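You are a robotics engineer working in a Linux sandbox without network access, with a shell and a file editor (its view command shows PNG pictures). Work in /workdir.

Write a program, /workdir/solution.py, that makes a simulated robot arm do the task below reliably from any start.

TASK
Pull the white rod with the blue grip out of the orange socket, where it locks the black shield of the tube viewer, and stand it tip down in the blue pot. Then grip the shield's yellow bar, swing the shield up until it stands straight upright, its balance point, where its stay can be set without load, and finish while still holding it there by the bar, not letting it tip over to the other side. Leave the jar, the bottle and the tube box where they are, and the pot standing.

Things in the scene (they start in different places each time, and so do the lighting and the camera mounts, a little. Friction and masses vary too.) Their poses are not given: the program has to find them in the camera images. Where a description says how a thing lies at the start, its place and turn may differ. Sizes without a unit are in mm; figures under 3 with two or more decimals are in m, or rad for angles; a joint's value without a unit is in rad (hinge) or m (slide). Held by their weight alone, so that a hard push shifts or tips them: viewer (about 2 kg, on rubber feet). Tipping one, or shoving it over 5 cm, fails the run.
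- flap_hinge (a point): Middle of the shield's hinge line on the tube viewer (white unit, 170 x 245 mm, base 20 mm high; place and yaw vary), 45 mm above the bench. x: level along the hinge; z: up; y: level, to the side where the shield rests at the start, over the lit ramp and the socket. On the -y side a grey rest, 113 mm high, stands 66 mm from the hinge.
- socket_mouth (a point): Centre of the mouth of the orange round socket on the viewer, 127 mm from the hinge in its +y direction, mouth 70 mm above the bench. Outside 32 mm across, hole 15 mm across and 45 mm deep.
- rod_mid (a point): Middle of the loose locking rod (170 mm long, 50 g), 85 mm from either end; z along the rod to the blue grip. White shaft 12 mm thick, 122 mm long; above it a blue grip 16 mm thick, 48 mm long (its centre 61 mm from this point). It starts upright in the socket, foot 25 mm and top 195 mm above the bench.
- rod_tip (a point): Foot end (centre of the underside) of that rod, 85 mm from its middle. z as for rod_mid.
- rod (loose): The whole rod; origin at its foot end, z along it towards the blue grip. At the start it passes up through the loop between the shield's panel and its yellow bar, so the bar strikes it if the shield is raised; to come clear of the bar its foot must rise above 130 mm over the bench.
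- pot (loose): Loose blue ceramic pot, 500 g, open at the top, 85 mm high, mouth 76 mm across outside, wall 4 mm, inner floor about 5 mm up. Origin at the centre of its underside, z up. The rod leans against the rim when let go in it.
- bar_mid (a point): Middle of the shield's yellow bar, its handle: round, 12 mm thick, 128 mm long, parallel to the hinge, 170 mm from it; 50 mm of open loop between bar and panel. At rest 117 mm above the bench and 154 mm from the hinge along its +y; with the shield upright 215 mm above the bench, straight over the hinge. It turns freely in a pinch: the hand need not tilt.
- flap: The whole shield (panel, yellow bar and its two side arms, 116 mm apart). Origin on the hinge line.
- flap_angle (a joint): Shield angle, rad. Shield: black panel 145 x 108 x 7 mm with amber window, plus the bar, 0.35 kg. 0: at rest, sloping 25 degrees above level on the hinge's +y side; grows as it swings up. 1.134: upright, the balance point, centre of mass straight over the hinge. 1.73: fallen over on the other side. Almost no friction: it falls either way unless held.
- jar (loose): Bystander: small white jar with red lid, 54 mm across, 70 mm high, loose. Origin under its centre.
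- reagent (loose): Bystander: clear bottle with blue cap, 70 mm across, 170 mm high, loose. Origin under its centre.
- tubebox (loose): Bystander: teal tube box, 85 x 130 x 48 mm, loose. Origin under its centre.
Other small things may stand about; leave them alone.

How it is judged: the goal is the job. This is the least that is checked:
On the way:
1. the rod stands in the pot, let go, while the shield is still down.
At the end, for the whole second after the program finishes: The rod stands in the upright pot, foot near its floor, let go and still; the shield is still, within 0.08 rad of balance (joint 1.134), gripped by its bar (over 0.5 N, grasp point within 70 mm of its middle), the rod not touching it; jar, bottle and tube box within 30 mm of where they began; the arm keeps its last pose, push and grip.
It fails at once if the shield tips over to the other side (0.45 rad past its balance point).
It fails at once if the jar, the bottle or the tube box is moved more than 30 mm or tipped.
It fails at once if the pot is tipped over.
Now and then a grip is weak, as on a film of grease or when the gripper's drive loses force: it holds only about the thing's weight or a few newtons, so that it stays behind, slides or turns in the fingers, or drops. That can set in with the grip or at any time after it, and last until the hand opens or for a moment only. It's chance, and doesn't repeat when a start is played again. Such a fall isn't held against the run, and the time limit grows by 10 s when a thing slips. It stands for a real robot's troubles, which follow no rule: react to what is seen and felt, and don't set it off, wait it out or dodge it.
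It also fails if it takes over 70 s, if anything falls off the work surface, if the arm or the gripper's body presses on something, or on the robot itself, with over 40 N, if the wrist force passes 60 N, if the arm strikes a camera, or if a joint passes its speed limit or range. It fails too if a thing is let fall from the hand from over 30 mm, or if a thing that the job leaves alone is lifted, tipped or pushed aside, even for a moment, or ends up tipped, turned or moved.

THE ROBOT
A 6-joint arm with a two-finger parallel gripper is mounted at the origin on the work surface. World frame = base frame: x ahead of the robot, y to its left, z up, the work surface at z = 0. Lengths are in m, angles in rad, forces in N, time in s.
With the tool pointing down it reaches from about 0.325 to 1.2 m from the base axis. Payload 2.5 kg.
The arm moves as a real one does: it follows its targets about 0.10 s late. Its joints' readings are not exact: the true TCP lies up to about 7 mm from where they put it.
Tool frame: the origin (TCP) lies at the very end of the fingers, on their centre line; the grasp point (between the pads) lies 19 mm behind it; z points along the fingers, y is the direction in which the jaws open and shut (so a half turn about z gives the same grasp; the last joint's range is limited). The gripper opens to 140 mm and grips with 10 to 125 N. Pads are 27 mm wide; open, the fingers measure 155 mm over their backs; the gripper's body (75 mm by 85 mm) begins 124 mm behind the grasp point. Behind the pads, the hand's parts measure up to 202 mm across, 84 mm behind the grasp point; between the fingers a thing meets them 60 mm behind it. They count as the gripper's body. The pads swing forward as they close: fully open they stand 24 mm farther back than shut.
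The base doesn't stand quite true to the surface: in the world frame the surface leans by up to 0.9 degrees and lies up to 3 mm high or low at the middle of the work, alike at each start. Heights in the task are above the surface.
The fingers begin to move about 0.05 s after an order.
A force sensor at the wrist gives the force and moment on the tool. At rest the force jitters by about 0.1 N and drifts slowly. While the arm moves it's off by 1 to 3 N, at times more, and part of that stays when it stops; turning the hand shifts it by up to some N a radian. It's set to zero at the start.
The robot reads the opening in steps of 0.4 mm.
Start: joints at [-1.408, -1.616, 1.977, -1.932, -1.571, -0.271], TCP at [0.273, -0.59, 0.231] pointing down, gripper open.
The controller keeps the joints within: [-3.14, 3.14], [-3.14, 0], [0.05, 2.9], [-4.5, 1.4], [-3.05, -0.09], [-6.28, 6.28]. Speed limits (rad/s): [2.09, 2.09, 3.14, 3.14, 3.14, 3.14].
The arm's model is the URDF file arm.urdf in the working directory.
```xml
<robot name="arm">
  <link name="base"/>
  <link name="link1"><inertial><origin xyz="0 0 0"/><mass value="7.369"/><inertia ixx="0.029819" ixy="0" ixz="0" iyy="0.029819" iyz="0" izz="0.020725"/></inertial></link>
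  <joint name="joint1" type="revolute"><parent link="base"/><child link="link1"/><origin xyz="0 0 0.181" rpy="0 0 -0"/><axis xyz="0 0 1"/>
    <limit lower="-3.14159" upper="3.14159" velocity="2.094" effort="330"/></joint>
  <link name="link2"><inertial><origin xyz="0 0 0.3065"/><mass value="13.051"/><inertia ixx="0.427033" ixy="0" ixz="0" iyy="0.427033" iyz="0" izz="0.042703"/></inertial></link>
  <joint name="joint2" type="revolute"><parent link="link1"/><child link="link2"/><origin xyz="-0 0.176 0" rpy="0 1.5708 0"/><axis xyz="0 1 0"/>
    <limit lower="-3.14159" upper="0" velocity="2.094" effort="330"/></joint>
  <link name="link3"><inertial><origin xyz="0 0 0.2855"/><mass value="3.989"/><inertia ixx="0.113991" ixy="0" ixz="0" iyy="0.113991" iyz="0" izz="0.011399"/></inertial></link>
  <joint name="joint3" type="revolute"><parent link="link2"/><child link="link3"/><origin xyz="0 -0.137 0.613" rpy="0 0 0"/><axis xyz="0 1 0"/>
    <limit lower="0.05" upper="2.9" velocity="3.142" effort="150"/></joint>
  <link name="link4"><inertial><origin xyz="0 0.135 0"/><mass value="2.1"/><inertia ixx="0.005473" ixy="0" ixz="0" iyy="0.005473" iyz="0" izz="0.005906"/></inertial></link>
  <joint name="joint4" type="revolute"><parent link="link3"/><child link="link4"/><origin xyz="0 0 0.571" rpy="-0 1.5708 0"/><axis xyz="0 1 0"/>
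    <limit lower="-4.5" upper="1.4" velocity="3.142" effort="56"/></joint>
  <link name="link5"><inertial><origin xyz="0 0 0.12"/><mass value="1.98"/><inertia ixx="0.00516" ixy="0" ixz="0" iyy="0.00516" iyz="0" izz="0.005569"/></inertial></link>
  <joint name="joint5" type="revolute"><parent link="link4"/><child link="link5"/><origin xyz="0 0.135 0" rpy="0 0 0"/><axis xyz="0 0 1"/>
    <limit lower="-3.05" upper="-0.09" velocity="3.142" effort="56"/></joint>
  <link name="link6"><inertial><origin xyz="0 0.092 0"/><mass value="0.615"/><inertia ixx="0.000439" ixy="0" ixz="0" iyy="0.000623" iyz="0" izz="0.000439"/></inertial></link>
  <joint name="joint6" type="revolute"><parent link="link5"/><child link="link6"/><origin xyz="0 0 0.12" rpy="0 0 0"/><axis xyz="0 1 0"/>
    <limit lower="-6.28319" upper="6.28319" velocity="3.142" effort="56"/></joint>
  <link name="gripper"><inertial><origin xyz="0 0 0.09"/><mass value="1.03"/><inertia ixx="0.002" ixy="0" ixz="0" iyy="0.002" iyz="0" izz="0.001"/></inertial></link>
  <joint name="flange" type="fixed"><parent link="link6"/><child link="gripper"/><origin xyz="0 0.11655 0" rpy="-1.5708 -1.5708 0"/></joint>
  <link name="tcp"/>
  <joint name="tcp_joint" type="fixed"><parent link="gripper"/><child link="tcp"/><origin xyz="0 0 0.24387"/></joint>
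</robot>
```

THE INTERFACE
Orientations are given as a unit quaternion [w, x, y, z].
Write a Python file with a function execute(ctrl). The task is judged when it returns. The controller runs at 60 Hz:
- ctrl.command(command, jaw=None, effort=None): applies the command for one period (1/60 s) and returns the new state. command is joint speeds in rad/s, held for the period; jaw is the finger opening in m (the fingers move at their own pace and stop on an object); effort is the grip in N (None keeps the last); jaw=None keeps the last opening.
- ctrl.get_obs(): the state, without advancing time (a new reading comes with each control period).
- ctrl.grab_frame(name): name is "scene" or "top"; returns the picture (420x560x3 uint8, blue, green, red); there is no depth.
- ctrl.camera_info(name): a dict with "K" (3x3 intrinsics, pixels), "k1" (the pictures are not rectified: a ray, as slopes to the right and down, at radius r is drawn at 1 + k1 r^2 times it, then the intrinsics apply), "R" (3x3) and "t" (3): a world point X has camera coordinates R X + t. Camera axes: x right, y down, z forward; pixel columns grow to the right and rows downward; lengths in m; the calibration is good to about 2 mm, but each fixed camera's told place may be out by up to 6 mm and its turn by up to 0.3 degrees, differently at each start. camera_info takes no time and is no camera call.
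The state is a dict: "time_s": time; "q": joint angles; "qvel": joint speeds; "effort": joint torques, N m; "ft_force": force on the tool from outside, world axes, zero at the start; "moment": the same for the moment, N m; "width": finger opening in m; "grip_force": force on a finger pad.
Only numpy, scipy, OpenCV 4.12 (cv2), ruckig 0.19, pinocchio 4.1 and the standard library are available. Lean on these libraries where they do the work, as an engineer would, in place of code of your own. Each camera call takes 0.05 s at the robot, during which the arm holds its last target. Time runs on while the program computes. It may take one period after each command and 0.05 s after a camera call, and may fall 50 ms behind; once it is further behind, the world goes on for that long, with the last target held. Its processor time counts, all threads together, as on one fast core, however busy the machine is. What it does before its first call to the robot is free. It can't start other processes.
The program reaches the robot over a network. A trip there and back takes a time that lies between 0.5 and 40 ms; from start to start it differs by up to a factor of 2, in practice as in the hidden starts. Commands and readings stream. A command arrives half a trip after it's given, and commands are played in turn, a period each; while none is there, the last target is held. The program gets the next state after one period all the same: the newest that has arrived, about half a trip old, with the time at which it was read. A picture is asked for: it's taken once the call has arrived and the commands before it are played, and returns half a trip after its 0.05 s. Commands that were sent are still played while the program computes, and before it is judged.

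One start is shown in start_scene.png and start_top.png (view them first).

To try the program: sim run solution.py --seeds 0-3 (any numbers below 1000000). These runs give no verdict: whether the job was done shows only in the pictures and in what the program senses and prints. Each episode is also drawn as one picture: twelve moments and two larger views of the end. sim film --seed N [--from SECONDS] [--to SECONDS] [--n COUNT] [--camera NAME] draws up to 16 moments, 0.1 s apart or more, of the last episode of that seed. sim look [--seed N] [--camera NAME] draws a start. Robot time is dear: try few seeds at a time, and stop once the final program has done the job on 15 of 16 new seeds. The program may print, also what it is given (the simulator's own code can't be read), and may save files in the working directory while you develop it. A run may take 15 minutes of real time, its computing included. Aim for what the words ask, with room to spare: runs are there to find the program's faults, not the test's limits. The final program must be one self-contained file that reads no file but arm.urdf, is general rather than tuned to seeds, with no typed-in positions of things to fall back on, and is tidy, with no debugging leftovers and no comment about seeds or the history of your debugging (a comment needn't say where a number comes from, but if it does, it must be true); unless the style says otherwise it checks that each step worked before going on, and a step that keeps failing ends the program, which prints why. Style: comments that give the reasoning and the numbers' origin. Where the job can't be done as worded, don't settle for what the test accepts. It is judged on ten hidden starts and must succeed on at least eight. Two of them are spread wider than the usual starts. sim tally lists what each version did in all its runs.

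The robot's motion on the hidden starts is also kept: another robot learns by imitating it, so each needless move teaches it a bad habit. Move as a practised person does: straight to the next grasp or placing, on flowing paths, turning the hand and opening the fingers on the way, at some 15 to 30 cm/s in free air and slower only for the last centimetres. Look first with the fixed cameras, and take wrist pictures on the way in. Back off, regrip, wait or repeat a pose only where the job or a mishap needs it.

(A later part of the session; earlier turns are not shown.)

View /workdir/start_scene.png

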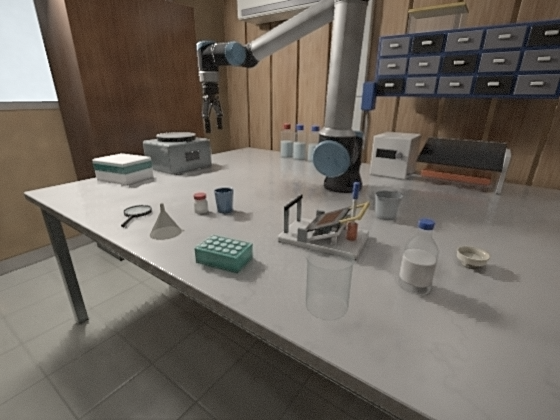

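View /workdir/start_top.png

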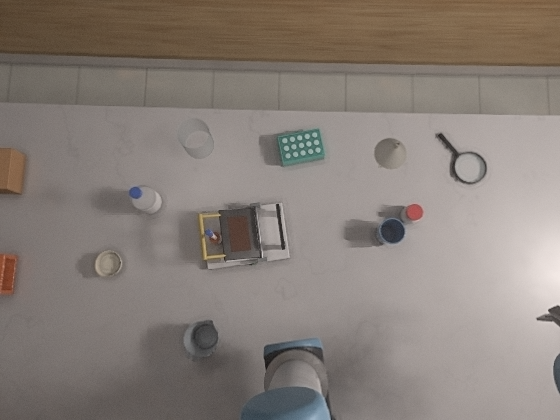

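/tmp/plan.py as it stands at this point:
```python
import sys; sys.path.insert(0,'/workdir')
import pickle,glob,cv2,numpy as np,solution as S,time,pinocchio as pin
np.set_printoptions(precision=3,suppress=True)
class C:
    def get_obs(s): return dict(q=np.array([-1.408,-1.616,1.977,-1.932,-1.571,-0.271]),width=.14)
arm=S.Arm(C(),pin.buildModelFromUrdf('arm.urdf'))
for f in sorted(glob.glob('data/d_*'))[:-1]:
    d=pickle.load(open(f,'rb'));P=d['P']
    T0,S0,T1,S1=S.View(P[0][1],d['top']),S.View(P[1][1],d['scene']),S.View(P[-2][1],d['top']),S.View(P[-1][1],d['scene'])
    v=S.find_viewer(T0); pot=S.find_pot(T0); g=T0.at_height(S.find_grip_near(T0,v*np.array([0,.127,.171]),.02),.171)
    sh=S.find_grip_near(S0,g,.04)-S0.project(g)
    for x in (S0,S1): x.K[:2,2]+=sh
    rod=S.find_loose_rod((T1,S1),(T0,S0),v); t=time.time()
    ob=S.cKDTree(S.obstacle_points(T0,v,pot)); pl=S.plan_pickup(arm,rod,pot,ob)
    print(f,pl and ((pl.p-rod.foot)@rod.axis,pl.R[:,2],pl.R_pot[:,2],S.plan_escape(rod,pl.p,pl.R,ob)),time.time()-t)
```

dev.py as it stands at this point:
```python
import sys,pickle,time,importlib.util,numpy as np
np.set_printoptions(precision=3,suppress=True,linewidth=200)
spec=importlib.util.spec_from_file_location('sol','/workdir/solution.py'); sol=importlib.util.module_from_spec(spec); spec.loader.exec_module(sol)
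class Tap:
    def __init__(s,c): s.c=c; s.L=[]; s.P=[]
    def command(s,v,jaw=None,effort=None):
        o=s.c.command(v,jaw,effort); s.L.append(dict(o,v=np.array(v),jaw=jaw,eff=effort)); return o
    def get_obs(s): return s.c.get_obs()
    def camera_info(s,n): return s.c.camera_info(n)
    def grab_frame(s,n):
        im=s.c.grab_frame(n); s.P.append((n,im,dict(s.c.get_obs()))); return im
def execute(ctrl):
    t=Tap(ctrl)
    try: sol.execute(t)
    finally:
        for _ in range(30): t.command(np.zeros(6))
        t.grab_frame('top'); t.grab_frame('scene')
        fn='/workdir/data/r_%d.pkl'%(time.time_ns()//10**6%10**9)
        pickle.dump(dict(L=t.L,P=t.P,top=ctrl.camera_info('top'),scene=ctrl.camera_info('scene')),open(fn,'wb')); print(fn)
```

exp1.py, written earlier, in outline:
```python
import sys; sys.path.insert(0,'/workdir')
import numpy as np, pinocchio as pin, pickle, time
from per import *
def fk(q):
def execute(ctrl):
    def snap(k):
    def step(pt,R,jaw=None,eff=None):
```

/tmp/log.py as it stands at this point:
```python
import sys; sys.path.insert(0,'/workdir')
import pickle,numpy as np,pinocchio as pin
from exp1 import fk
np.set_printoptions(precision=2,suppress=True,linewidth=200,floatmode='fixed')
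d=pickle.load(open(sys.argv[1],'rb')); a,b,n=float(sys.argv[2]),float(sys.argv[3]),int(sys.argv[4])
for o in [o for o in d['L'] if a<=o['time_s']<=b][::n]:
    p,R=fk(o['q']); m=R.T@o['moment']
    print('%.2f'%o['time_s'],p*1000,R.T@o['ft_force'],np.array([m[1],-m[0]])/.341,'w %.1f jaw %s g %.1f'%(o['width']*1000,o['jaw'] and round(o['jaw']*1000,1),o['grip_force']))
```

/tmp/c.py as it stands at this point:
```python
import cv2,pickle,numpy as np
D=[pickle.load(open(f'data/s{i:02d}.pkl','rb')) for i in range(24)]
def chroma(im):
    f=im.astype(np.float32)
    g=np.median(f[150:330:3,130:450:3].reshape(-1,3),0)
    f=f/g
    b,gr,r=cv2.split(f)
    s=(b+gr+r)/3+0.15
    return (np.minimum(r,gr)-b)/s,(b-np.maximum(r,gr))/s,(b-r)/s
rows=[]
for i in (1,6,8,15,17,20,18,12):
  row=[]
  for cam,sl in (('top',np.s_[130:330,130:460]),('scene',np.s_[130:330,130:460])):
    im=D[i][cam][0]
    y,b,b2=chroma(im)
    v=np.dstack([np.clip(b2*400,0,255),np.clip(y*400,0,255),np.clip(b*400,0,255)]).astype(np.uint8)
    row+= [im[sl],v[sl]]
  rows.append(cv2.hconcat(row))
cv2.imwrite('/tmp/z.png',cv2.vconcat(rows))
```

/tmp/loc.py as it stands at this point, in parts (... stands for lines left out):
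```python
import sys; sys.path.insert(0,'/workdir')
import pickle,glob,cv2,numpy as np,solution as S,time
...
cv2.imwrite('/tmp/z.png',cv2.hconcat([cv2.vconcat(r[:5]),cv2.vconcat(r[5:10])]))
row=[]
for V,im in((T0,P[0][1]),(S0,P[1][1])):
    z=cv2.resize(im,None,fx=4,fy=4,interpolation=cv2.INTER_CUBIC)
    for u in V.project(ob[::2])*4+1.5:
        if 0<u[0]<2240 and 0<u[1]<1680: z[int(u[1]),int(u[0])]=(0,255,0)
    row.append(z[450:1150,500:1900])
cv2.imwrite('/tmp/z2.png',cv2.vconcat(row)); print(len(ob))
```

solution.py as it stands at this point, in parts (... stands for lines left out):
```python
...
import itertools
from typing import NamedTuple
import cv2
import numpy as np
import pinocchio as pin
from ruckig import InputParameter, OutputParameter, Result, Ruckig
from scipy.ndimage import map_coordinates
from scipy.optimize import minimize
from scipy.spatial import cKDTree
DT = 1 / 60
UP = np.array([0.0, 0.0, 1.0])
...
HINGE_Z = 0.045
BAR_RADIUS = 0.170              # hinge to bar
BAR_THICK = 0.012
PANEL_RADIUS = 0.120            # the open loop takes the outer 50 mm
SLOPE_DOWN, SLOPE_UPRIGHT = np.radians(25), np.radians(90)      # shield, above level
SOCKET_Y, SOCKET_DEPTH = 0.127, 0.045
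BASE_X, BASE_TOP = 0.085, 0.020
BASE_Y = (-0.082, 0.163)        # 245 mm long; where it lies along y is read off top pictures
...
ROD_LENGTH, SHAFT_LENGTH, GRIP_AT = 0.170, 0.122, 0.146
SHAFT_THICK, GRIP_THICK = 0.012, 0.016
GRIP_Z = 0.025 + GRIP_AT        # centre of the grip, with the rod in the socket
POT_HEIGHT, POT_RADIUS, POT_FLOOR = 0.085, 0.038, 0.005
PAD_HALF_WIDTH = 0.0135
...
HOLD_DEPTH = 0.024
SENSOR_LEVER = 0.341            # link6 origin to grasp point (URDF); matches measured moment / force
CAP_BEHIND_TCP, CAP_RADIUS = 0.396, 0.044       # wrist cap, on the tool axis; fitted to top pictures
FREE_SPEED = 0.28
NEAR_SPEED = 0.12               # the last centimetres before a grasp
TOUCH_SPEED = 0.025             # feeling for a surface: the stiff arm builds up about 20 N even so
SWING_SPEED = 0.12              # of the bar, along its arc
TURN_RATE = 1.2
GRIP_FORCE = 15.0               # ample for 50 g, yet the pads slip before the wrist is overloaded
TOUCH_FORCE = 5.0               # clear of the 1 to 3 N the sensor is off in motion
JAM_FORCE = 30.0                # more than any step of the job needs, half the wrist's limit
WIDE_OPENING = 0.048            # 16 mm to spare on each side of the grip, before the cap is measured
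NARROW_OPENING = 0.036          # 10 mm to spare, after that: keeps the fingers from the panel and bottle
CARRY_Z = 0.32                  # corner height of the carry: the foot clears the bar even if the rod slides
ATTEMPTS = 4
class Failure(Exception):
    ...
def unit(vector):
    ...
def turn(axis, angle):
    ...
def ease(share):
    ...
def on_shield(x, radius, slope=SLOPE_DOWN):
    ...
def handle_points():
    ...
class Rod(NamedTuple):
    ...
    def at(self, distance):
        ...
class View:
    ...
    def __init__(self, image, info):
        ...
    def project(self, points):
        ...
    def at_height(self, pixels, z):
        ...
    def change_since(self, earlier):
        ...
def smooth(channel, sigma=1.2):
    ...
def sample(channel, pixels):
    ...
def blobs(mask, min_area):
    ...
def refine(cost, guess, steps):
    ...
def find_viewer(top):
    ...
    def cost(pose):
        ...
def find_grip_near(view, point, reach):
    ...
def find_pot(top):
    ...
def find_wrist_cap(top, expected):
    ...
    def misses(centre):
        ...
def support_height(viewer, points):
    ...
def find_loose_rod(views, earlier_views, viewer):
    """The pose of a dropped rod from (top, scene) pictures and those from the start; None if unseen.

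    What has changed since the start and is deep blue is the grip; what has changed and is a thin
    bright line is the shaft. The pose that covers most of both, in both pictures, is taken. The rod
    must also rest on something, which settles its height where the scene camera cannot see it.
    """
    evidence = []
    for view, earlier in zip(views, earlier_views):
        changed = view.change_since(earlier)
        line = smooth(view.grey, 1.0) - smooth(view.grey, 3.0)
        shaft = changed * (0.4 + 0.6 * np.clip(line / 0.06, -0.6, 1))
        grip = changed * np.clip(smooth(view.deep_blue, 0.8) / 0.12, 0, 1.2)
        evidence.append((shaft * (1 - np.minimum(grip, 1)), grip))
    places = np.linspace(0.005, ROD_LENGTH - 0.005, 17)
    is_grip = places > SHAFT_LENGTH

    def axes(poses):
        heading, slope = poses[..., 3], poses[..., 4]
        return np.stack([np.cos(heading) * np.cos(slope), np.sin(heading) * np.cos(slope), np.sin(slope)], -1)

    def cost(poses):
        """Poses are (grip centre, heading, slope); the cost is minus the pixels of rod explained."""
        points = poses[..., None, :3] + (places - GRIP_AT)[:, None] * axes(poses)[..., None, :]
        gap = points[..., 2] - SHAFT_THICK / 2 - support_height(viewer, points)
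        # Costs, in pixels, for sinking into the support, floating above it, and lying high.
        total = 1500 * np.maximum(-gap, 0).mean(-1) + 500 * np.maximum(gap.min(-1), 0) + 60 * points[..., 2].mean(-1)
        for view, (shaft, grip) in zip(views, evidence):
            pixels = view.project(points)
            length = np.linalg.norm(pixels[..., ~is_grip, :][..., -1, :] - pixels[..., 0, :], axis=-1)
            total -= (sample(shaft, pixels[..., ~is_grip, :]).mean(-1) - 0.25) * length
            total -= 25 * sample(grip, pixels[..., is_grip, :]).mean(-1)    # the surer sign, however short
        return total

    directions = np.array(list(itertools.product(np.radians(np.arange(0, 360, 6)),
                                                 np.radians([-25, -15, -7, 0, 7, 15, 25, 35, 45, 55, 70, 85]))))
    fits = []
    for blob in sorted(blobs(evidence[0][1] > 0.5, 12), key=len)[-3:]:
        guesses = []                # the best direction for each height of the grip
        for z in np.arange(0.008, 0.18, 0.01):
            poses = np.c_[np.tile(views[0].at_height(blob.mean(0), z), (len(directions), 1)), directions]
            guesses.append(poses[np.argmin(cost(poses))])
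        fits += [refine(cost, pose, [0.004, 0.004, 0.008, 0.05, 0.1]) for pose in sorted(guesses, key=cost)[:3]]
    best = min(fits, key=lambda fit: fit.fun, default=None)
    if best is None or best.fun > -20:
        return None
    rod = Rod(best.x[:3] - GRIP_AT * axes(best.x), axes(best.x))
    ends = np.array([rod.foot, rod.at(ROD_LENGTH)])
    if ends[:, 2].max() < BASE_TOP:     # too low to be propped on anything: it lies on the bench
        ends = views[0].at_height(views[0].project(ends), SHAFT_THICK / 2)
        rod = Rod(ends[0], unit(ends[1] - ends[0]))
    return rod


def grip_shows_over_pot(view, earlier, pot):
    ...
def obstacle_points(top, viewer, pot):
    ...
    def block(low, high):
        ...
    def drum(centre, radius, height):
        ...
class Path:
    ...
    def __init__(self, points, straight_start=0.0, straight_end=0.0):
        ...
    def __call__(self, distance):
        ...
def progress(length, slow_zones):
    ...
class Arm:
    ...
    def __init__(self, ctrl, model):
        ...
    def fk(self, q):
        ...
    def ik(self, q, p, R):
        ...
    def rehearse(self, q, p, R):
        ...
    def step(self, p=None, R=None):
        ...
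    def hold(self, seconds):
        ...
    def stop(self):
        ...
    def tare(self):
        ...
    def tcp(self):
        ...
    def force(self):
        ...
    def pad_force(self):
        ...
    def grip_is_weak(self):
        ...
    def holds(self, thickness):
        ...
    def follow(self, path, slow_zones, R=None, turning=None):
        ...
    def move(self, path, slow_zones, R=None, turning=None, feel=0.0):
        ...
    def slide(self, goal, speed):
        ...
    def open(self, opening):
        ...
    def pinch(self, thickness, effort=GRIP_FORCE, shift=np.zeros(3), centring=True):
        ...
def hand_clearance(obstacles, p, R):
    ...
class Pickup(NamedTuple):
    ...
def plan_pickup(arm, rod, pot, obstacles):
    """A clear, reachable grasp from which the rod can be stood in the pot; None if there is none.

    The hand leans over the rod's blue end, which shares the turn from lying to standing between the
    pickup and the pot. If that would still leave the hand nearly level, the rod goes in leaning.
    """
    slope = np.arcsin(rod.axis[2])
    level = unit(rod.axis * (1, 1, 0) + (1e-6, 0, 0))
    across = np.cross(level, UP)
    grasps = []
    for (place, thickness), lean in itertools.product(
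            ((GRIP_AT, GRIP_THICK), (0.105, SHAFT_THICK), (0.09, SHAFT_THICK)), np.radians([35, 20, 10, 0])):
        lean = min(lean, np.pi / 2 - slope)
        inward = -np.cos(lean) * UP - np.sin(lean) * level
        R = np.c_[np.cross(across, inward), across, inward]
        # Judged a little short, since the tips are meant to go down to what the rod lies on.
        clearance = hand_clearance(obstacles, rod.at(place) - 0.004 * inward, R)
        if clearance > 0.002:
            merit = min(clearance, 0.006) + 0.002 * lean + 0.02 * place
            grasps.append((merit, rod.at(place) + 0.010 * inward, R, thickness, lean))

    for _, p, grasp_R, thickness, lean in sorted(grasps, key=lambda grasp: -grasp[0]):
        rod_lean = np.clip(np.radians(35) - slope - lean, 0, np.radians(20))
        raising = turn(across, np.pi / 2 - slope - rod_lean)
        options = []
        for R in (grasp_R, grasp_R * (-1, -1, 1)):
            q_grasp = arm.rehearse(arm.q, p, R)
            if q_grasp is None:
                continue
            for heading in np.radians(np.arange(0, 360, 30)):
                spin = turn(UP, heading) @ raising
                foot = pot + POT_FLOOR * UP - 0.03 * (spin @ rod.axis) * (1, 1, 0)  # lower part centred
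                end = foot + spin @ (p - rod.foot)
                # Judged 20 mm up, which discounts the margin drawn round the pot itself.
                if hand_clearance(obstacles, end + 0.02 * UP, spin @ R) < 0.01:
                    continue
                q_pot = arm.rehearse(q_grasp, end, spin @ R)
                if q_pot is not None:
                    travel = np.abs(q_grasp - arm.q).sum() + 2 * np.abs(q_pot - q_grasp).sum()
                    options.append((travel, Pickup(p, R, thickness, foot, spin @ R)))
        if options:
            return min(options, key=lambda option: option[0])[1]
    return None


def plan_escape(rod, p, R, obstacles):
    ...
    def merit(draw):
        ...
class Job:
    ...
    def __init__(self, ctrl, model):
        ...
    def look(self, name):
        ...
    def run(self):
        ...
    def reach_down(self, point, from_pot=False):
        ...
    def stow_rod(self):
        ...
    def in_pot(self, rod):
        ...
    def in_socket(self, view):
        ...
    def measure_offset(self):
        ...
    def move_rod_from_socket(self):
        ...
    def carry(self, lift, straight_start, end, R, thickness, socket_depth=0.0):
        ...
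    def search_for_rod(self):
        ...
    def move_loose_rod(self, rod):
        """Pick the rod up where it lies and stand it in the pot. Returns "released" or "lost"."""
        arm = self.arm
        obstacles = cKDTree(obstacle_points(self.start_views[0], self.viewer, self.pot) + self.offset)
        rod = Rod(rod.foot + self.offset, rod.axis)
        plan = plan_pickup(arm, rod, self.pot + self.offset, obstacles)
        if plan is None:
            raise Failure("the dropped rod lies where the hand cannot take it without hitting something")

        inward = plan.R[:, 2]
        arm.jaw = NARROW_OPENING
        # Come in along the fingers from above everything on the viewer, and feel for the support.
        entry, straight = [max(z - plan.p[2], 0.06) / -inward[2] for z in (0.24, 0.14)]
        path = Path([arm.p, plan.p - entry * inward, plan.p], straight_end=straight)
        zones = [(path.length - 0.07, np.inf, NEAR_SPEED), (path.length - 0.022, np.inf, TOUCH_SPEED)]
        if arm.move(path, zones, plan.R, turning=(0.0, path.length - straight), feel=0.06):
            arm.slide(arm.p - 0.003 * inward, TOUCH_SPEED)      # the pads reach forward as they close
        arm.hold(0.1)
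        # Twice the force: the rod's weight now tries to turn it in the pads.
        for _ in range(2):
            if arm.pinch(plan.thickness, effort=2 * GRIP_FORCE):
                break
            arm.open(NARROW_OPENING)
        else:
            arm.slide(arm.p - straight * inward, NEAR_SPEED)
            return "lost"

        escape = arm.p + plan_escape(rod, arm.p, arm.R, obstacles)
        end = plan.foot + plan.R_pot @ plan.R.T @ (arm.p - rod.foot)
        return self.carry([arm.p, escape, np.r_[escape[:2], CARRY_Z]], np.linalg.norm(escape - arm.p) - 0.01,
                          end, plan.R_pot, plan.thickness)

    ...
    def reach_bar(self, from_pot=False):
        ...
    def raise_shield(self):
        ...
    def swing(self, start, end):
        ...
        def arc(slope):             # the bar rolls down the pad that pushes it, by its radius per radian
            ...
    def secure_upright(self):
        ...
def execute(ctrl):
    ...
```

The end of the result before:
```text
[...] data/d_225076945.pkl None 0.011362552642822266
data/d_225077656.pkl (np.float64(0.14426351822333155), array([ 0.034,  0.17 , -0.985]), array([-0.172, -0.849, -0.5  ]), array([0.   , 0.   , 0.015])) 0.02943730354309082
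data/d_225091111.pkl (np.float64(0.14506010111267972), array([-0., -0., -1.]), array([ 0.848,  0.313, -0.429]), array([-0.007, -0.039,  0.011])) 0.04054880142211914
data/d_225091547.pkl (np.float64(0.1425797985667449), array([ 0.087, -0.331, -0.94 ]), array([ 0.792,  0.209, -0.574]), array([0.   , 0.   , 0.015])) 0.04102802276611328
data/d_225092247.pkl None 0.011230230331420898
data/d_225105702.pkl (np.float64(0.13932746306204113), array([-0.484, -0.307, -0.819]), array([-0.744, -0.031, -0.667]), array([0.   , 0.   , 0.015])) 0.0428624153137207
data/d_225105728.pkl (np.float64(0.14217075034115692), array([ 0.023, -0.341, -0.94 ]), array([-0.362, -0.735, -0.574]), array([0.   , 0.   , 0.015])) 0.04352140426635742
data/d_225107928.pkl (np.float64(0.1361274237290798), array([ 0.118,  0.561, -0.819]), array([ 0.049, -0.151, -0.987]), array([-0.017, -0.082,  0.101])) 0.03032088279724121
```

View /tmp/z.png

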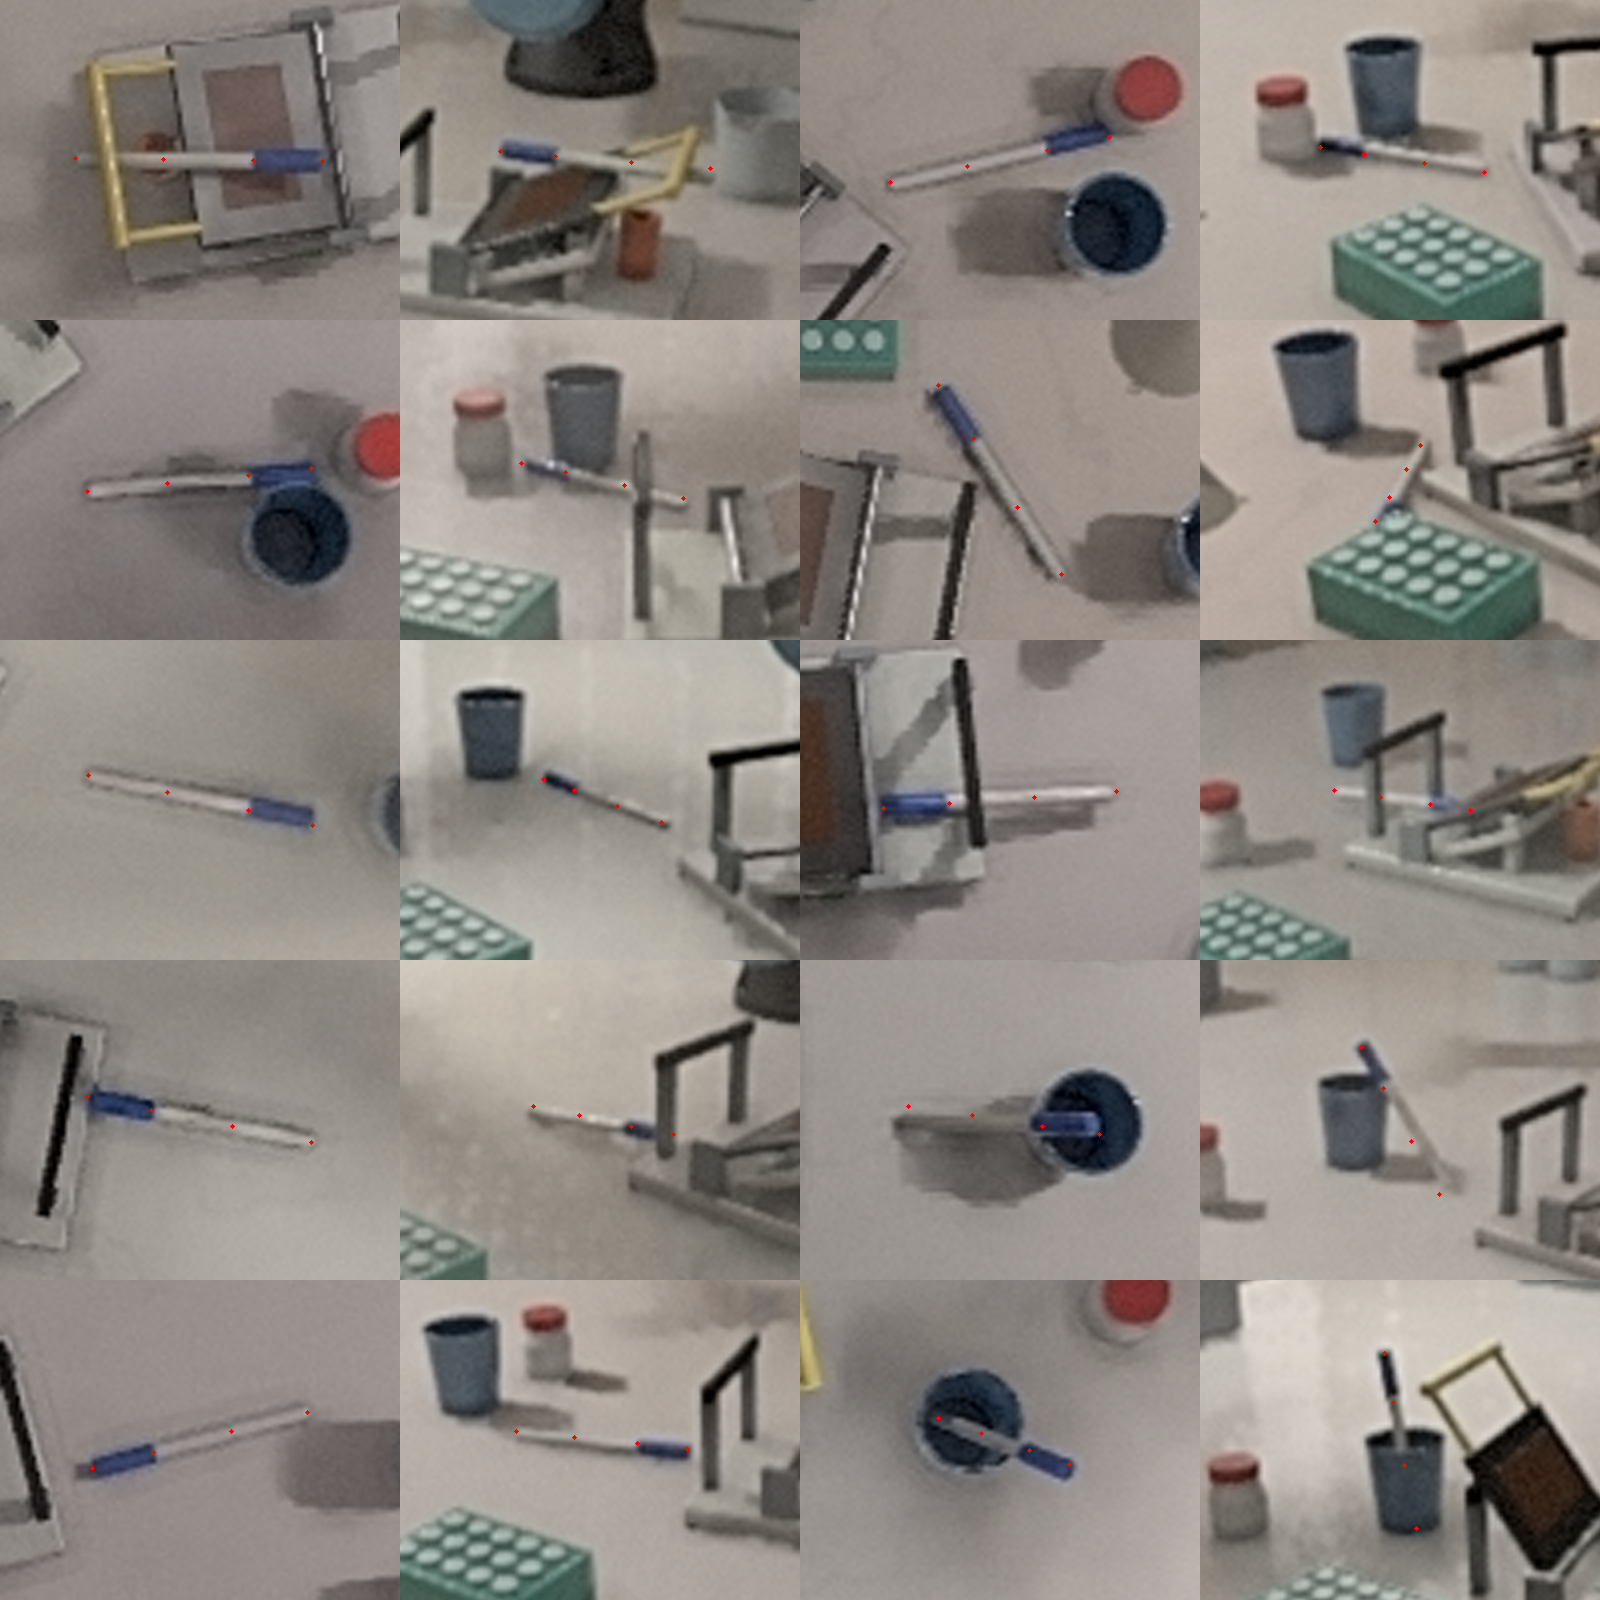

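```bash
cd /workdir; python3 - <<'E'
exec(open('/tmp/ed.py').read())
rep("evidence.append((shaft * (1 - np.minimum(grip, 1)), grip))","evidence.append((shaft * (1 - np.minimum(grip, 1)), smooth(grip)))")
rep('''    if ends[:, 2].max() < BASE_TOP:     # too low to be propped on anything: it lies on the bench
''','''    # The fit follows the rod's lit upper side and reads some mm high. This low, it lies on the bench.
    if ends[:, 2].max() < 0.028 and not support_height(viewer, ends).any():
''')
rep("            grasps.append((merit, rod.at(place) + 0.010 * inward, R, thickness, lean))",
'''            depth = 0.020 if rod.at(place)[2] < 0.045 else 0.010    # low down, touch sets the depth
            grasps.append((merit, rod.at(place) + depth * inward, R, thickness, lean))''')
rep("                end = foot + spin @ (p - rod.foot)\n","                end = foot + spin @ (p - rod.foot)\n")
rep("(path.length - 0.022, np.inf, TOUCH_SPEED)]\n        if arm.move","(path.length - 0.03, np.inf, TOUCH_SPEED)]\n        if arm.move")
rep('''            arm.slide(arm.p - 0.003 * inward''','''            # The pads' lower corners are on what the rod lies on, which gives its true height.
            corner = arm.p - PAD_HALF_WIDTH * abs(plan.R[2, 0]) * UP
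            too_high = rod.at((corner - rod.foot) @ rod.axis)[2] - plan.thickness / 2 - corner[2]
            rod = Rod(rod.foot - max(too_high, 0) * UP, rod.axis)
            arm.slide(arm.p - 0.003 * inward''')
save()
E
python3 /tmp/loc.py | cut -c1-110; python3 /tmp/plan.py | cut -c1-160; sim run dev.py --seeds 24-27 | tee run2.txt | grep -v drawn
```

```text
data/d_225076234.pkl Rod(foot=array([0.501, 0.319, 0.107]), axis=array([ 0.025, -0.996, -0.088])) 0.1919760704
data/d_225076945.pkl Rod(foot=array([ 0.571, -0.003,  0.006]), axis=array([ 0.111, -0.994,  0.   ])) 0.1799077
data/d_225077656.pkl Rod(foot=array([ 0.437, -0.025,  0.006]), axis=array([-0.187, -0.982,  0.   ])) 0.1703345
data/d_225091111.pkl Rod(foot=array([ 0.486, -0.069,  0.018]), axis=array([0.167, 0.982, 0.085])) 0.1633594036
data/d_225091547.pkl Rod(foot=array([ 0.587, -0.187,  0.006]), axis=array([-0.25 ,  0.968,  0.   ])) 0.1913034
data/d_225092247.pkl Rod(foot=array([ 0.586, -0.071,  0.006]), axis=array([ 0.23 , -0.973,  0.   ])) 0.2075355
data/d_225105702.pkl Rod(foot=array([ 0.633, -0.153,  0.006]), axis=array([0.86 , 0.511, 0.   ])) 0.1789455413
data/d_225105728.pkl Rod(foot=array([ 0.476, -0.253,  0.022]), axis=array([-0.066,  0.997,  0.038])) 0.1593370
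data/d_225107928.pkl Rod(foot=array([ 0.486, -0.105, -0.005]), axis=array([-0.141, -0.685,  0.714])) 0.1747796
data/d_225112614.pkl Rod(foot=array([ 0.557, -0.124,  0.001]), axis=array([-0.315, -0.396,  0.863])) 0.4591403
7095
data/d_225076234.pkl (np.float64(0.14100781349374053), array([-0.014,  0.573, -0.819]), array([-0.392, -0.719, -0.574]), array([ 0.001, -0.04 ,  0.011])) 0.0400
data/d_225076945.pkl None 0.010317802429199219
data/d_225077656.pkl (np.float64(0.14252703644666306), array([ 0.033,  0.171, -0.985]), array([-0.162, -0.851, -0.5  ]), array([0.   , 0.   , 0.015])) 0.0285637
data/d_225091111.pkl (np.float64(0.14430876414580318), array([-0., -0., -1.]), array([ 0.851,  0.316, -0.42 ]), array([-0.007, -0.039,  0.012])) 0.0403623580932
data/d_225091547.pkl (np.float64(0.1391595971334898), array([ 0.086, -0.331, -0.94 ]), array([ 0.793,  0.205, -0.574]), array([0.   , 0.   , 0.015])) 0.03867912
data/d_225092247.pkl None 0.010823488235473633
data/d_225105702.pkl (np.float64(0.1391595971334876), array([-0.294, -0.175, -0.94 ]), array([-0.401, -0.715, -0.574]), array([0.   , 0.   , 0.015])) 0.04162669
data/d_225105728.pkl (np.float64(0.13844659835486894), array([ 0.023, -0.341, -0.94 ]), array([ 0.817,  0.054, -0.574]), array([ 0.005, -0.08 ,  0.012])) 0.0418
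data/d_225107928.pkl (np.float64(0.13613442794783123), array([ 0.115,  0.562, -0.819]), array([ 0.052, -0.155, -0.987]), array([-0.017, -0.082,  0.101])) 0.0290
seed 24: ran (18.05 s)
  peaks (forces smoothed over 0.04 s; joint_speed as a share of its limit): {'wrist_N': 15.41, 'joint_speed': 0.28}
  printed:
    done: the rod stands in the pot and the shield is held upright
    /workdir/data/r_225498428.pkl
seed 25: ran (17.51 s)
  peaks (forces smoothed over 0.04 s; joint_speed as a share of its limit): {'wrist_N': 18.09, 'joint_speed': 0.31}
  printed:
    done: the rod stands in the pot and the shield is held upright
    /workdir/data/r_225499344.pkl
seed 26: ran (15.74 s)
  peaks (forces smoothed over 0.04 s; joint_speed as a share of its limit): {'wrist_N': 17.42, 'joint_speed': 0.31}
  printed:
    done: the rod stands in the pot and the shield is held upright
    /workdir/data/r_225498790.pkl
seed 27: ran (16.71 s)
  peaks (forces smoothed over 0.04 s; joint_speed as a share of its limit): {'wrist_N': 17.89, 'joint_speed': 0.32}
  printed:
    done: the rod stands in the pot and the shield is held upright
    /workdir/data/r_225497738.pkl
4 run
```

```bash
cd /workdir; cat > /tmp/ver.py <<'E'
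import sys; sys.path.insert(0,'/workdir')
import re,pickle,cv2,numpy as np,solution as S
from exp1 import fk
txt=open(sys.argv[1]).read()
tiles=[];plots=[]
for seed,f in re.findall(r'seed (\d+): (?:ran|stop|fail).*?(/workdir/data/\S+pkl)',txt,re.S):
    d=pickle.load(open(f,'rb'));P=d['P'];L=d['L']
    T0,S0,T1,S1=S.View(P[0][1],d['top']),S.View(P[1][1],d['scene']),S.View(P[-2][1],d['top']),S.View(P[-1][1],d['scene'])
    v=S.find_viewer(T0); pot=S.find_pot(T0)
    def H(sl,arms=True):
        p=np.vstack([np.linspace(S.on_shield(x,.122,sl),S.on_shield(x,.17,sl),15) for x in(-.058,.058)]+[np.linspace(S.on_shield(a,.17,sl),S.on_shield(b,.17,sl),12) for a,b in((-.06,-.025),(.025,.06))])
        return p@v.rotation.T+v.translation
    g=T0.at_height(S.find_grip_near(T0,v*np.array([0,.127,.171]),.02),.171)
    sh=S.find_grip_near(S0,g,.04)-S0.project(g)
    Y0=S.smooth(S0.yellow,1); sh=S.refine(lambda s:-100*S.sample(Y0,S0.project(H(S.SLOPE_DOWN))+s).mean(),sh,[1,1]).x
    Y=S.smooth(S1.yellow,1); sl=np.arange(1.2,1.95,.004)
    sc=[S.sample(Y,S1.project(H(a))+sh).mean() for a in sl]; a=sl[np.argmax(sc)]
    sens=np.linalg.norm(S1.project(H(1.6))-S1.project(H(1.52)),axis=1).mean()
    def cent(V):
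        b,g_,r=cv2.split(S.smooth(V.colour)); o={}
        for k,m,n in(('jar',r-g_>.35,100),('box',cv2.dilate(g_-r,np.ones((5,5)))>.2,900),('bot',S.smooth(V.deep_blue)>.15,75)):
            o[k]=[V.at_height(x.mean(0),.07) for x in S.blobs(m,n)]
        return o
    c0,c1=cent(T0),cent(T1)
    mv={k:round(1000*min([np.linalg.norm(x-y) for x in c0[k] for y in c1[k]] or [9]),1) for k in c0}
    t=np.array([o['time_s'] for o in L]); p=np.array([fk(o['q'])[0] for o in L]); F=np.array([np.linalg.norm(o['ft_force']) for o in L]); G=np.array([o['grip_force'] for o in L]); W=np.array([o['width'] for o in L])
    print(seed,'t %.1f'%t[-31],'angle err %+.3f (px per .08: %.1f)'%(a-np.pi/2,sens),'w %.1f g %.1f'%(W[-1]*1e3,G[-30:].min()),mv,'F end %.1f'%F[-1])
    row=[]
    for c,im,k in((S1.project(v*np.array([0,.02,.12])),P[-1][1],2),(S1.project(pot+[0,0,.08]),P[-1][1],2),(T1.project(pot+[0,0,.08]),P[-2][1],2)):
        w=200 if len(row)==0 else 100
        row.append(cv2.warpAffine(im,np.array([[k,0,w/2-k*c[0]],[0,k,90-k*c[1]]]),(w,180),flags=cv2.INTER_CUBIC))
    z=cv2.hconcat(row); cv2.putText(z,seed,(3,15),0,.55,(0,255,255),2); tiles.append(z)
    z=np.full((170,1500,3),255,np.uint8); sp=np.r_[0,np.linalg.norm(p[2:]-p[:-2],axis=1)/np.maximum(t[2:]-t[:-2],1e-3),0]; kx=1480/max(t[-1],18)
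    for y,c in((sp*400,(0,0,0)),(F*5,(0,0,255)),(G*3,(0,160,0)),(p[:,2]*450,(255,0,0)),(W*1000,(200,0,200))):
        cv2.polylines(z,[np.c_[t*kx,165-y].astype(np.int32)],False,c)
    for s in range(0,int(t[-1]),2): cv2.putText(z,str(s),(int(s*kx),12),0,.35,(90,90,90))
    plots.append(z)
while len(tiles)%4: tiles.append(tiles[0]*0)
cv2.imwrite('/tmp/z.png',cv2.vconcat([cv2.hconcat(tiles[i:i+4]) for i in range(0,len(tiles),4)]))
cv2.imwrite('/tmp/z2.png',cv2.vconcat(plots[:10]))
E
python3 /tmp/ver.py run2.txt
```

View /tmp/z.png

View /tmp/z2.png

```text
24 t 16.1 angle err -0.047 (px per .08: 3.3) w 11.2 g 14.5 {'jar': 9000, 'box': np.float64(7.3), 'bot': np.float64(0.4)} F end 2.1
25 t 15.6 angle err -0.015 (px per .08: 3.7) w 11.2 g 14.5 {'jar': np.float64(0.5), 'box': np.float64(7.0), 'bot': np.float64(0.3)} F end 2.4
26 t 13.8 angle err -0.031 (px per .08: 3.0) w 11.2 g 14.5 {'jar': np.float64(0.5), 'box': np.float64(0.5), 'bot': np.float64(0.1)} F end 3.7
27 t 14.8 angle err -0.031 (px per .08: 3.4) w 11.2 g 14.5 {'jar': np.float64(0.2), 'box': np.float64(0.2), 'bot': np.float64(0.2)} F end 2.9
```

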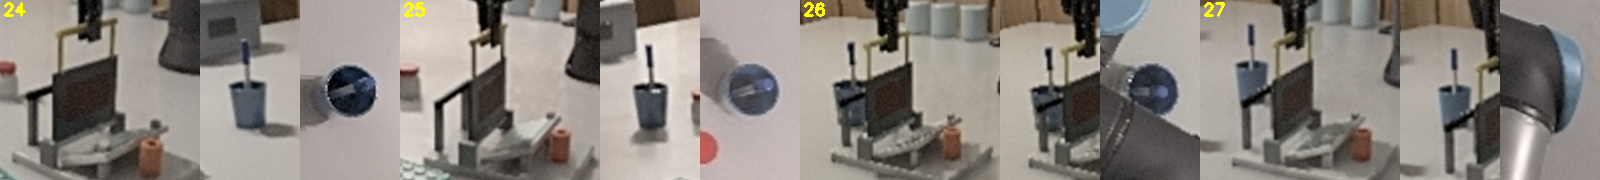

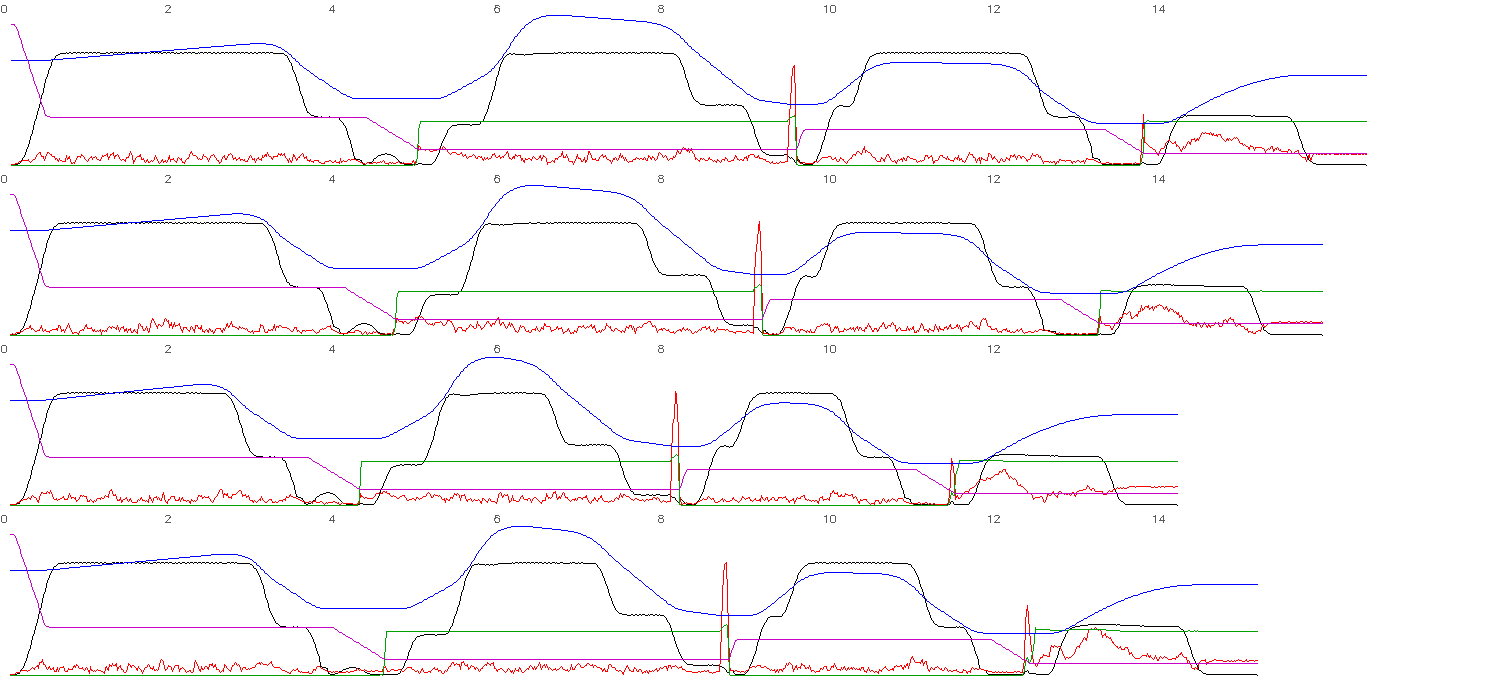

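```bash
cd /workdir; python3 /tmp/log.py data/r_225497738.pkl 12.2 15 4; cat > /tmp/v2.py <<'E'
import sys; sys.path.insert(0,'/workdir')
import re,pickle,cv2,numpy as np,solution as S
np.set_printoptions(precision=2,suppress=True)
tiles=[]
for fn in sys.argv[1:]:
  for seed,f in re.findall(r'seed (\d+): (?:ran|stop|fail).*?(/workdir/data/\S+pkl)',open(fn).read(),re.S):
    d=pickle.load(open(f,'rb'));P=d['P']
    T0,S0,T1,S1=S.View(P[0][1],d['top']),S.View(P[1][1],d['scene']),S.View(P[-2][1],d['top']),S.View(P[-1][1],d['scene'])
    v=S.find_viewer(T0)
    def org(V):
        b,g,r=cv2.split(V.colour); c=V.project(v*np.array([0,.127,.04])); u,w=c.astype(int)
        m=np.clip((r-g)[w-5:w+6,u-10:u+11]-.08,0,None); return (m.sum(0)@np.arange(21))/m.sum()+u-10,c[0]
    a,c=org(S0); b,_=org(S1)
    g=T0.at_height(S.find_grip_near(T0,v*np.array([0,.127,.171]),.02),.171)
    sh=S.find_grip_near(S0,g,.04)-S0.project(g)
    def H(sl): return np.vstack([np.linspace(S.on_shield(x,.125,sl),S.on_shield(x,.165,sl),15) for x in(-.058,.058)])@v.rotation.T+v.translation
    Y=S.smooth(S1.yellow,1); sl=np.arange(1.2,1.95,.004); out=[]
    for s in (sh,[b-c,sh[1]]):
        out.append(sl[np.argmax([S.sample(Y,S1.project(H(x))+s).mean() for x in sl])]-np.pi/2)
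    print(seed,'socket moved px %.2f'%(b-a),'angle by grip / socket ref',np.array(out)*1,'yaw %.0f'%np.degrees(np.arctan2(v.rotation[1,0],v.rotation[0,0])))
    if fn=='run2.txt':
        c=S1.project(v*np.array([0,.02,.12])); k=7; A=np.array([[k,0,300-k*c[0]],[0,k,300-k*c[1]]]); z=cv2.warpAffine(P[-1][1],A,(600,600),flags=cv2.INTER_CUBIC)
        for x,r in [(x,r) for x in(-.0725,.0725) for r in(0,.06,.12)]+[(x,.17) for x in(-.058,.058)]:
            cv2.circle(z,tuple(int(t) for t in A@np.r_[S1.project(v*S.on_shield(x,r,np.pi/2))+sh,1]),2,(0,0,255),-1)
        tiles.append(z)
cv2.imwrite('/tmp/z.png',cv2.vconcat([cv2.hconcat(tiles[:2]),cv2.hconcat(tiles[2:4])]))
E
python3 /tmp/v2.py run1.txt run2.txt
```

View /tmp/z.png

```text
12.21 [522.89 154.58  92.83] [-0.13 -0.48  0.06] [ 0.02 -0.14] w 27.4 jaw 24.3 g 0.0
12.28 [522.90 154.58  92.84] [-0.17 -0.51  0.07] [ 0.04 -0.14] w 24.3 jaw 21.0 g 0.0
12.34 [522.90 154.58  92.85] [-0.22 -0.57 -0.09] [ 0.02 -0.12] w 20.8 jaw 17.7 g 0.0
12.41 [522.91 154.58  92.85] [-0.14 -0.46  0.03] [ 0.00 -0.12] w 17.4 jaw 14.3 g 0.0
12.47 [522.89 154.68  92.84] [ -0.34 -10.39  -2.78] [-0.33 -9.24] w 14.3 jaw 11.4 g 4.5
12.54 [522.84 155.19  92.87] [-0.33 -4.67 -2.06] [-0.25 -4.34] w 11.6 jaw 9.5 g 5.4
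12.61 [522.82 155.38  92.90] [-0.75  1.09 -1.09] [-0.61  1.45] w 11.2 jaw 2.8 g 15.3
12.68 [522.80 155.45  92.91] [-0.63  3.48 -0.20] [-0.48  3.90] w 11.2 jaw 0.0 g 15.2
12.74 [522.80 155.45  92.93] [-0.29  3.75  0.25] [-0.14  4.06] w 11.2 jaw 0.0 g 15.2
12.81 [522.73 155.21  93.29] [2.28 2.96 4.11] [2.61 3.48] w 11.2 jaw 0.0 g 14.9
12.88 [522.85 154.24  95.37] [3.30 2.06 4.20] [3.43 2.03] w 11.2 jaw 0.0 g 14.9
12.94 [523.16 152.10  99.82] [ 1.99 -0.65  3.09] [ 2.64 -0.34] w 11.2 jaw 0.0 g 14.9
13.01 [523.67 148.92 106.00] [-0.56 -2.74  2.19] [ 0.59 -2.84] w 11.2 jaw 0.0 g 15.0
13.07 [524.29 145.08 112.81] [-1.56 -4.43 -0.19] [-1.06 -4.68] w 11.2 jaw 0.0 g 15.1
13.14 [524.95 140.80 119.69] [-2.17 -5.68 -1.36] [-2.12 -6.32] w 11.2 jaw 0.0 g 15.2
13.21 [525.66 136.17 126.49] [-2.75 -6.17 -1.60] [-2.86 -7.20] w 11.2 jaw 0.0 g 15.2
13.28 [526.41 131.19 133.13] [-2.90 -8.32 -3.04] [-3.28 -7.68] w 11.2 jaw 0.0 g 15.2
13.34 [527.19 125.90 139.57] [-3.40 -8.35 -2.59] [-3.45 -7.37] w 11.2 jaw 0.0 g 15.2
13.41 [528.02 120.29 145.80] [-3.44 -6.07 -2.96] [-3.41 -6.75] w 11.2 jaw 0.0 g 15.0
13.47 [528.88 114.41 151.74] [-3.72 -5.84 -3.21] [-3.17 -6.02] w 11.2 jaw 0.0 g 14.9
13.54 [529.78 108.27 157.38] [-2.53 -5.13 -2.88] [-2.88 -5.15] w 11.2 jaw 0.0 g 14.8
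13.61 [530.72 101.91 162.71] [-2.85 -4.11 -1.80] [-2.51 -4.37] w 11.2 jaw 0.0 g 14.7
13.68 [531.68  95.35 167.70] [-1.31 -4.74 -1.65] [-2.23 -3.99] w 11.2 jaw 0.0 g 14.6
13.74 [532.68  88.58 172.35] [-1.88 -3.53 -1.25] [-1.99 -3.55] w 11.2 jaw 0.0 g 14.6
13.81 [533.71  81.65 176.64] [-1.26 -2.55 -1.85] [-1.96 -3.15] w 11.2 jaw 0.0 g 14.6
13.88 [534.78  74.54 180.60] [-2.02 -2.62 -1.17] [-1.98 -3.00] w 11.2 jaw 0.0 g 14.6
13.94 [535.87  67.28 184.20] [-2.19 -2.66 -1.44] [-2.06 -2.98] w 11.2 jaw 0.0 g 14.6
14.01 [536.98  59.89 187.44] [-1.91 -2.40 -1.54] [-2.08 -2.93] w 11.2 jaw 0.0 g 14.6
14.07 [538.12  52.37 190.33] [-1.49 -1.61 -1.90] [-2.10 -2.87] w 11.2 jaw 0.0 g 14.6
14.14 [539.26  44.74 192.87] [-1.80 -1.75 -2.17] [-2.04 -2.72] w 11.2 jaw 0.0 g 14.6
14.21 [540.43  37.01 195.03] [-1.59 -2.49 -1.20] [-1.99 -2.55] w 11.2 jaw 0.0 g 14.6
14.28 [541.61  29.22 196.83] [-2.06 -2.09 -1.44] [-1.95 -2.34] w 11.2 jaw 0.0 g 14.6
14.34 [542.80  21.39 198.25] [-1.79 -1.83 -3.08] [-1.96 -2.08] w 11.2 jaw 0.0 g 14.6
14.41 [543.92  13.97 199.26] [-2.40 -1.55 -2.02] [-1.75 -1.88] w 11.2 jaw 0.0 g 14.5
14.47 [544.78   8.17 199.84] [-1.50 -1.68 -0.78] [-1.13 -1.48] w 11.2 jaw 0.0 g 14.6
14.54 [545.25   4.95 200.10] [ 0.25 -0.92  1.11] [ 0.29 -1.30] w 11.2 jaw 0.0 g 14.5
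14.61 [545.38   3.82 200.17] [ 1.37 -1.45  2.14] [ 1.24 -1.56] w 11.2 jaw 0.0 g 14.5
14.68 [545.41   3.56 200.18] [ 1.19 -1.41  1.14] [ 1.12 -1.45] w 11.2 jaw 0.0 g 14.5
14.74 [545.42   3.51 200.20] [ 1.45 -1.68  1.78] [ 1.39 -1.52] w 11.2 jaw 0.0 g 14.5
14.81 [545.41   3.51 200.20] [ 1.34 -1.82  1.87] [ 1.43 -1.47] w 11.2 jaw None g 14.5
14.88 [545.41   3.52 200.20] [ 1.28 -1.60  1.87] [ 1.43 -1.46] w 11.2 jaw None g 14.5
14.94 [545.41   3.52 200.20] [ 1.40 -1.64  1.83] [ 1.39 -1.42] w 11.2 jaw None g 14.5
4 socket moved px -0.14 angle by grip / socket ref [ 0.01 -0.  ] yaw -2
5 socket moved px -0.24 angle by grip / socket ref [ 0.02 -0.02] yaw -20
6 socket moved px -0.92 angle by grip / socket ref [ 0.   -0.04] yaw -12
7 socket moved px -0.71 angle by grip / socket ref [-0.01 -0.05] yaw -37
8 socket moved px -0.45 angle by grip / socket ref [-0.01 -0.03] yaw -6
9 socket moved px -0.29 angle by grip / socket ref [-0.01 -0.02] yaw 12
10 socket moved px -0.30 angle by grip / socket ref [ 0.01 -0.02] yaw -1
11 socket moved px -0.37 angle by grip / socket ref [-0.01 -0.07] yaw -41
12 socket moved px 0.04 angle by grip / socket ref [-0.01 -0.01] yaw 4
13 socket moved px -0.01 angle by grip / socket ref [-0.01 -0.03] yaw -1
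24 socket moved px -0.03 angle by grip / socket ref [ 0.01 -0.02] yaw -8
25 socket moved px -0.39 angle by grip / socket ref [ 0.   -0.01] yaw 11
26 socket moved px -0.22 angle by grip / socket ref [ 0.03 -0.01] yaw 1
27 socket moved px 0.05 angle by grip / socket ref [ 0.   -0.01] yaw 9
```

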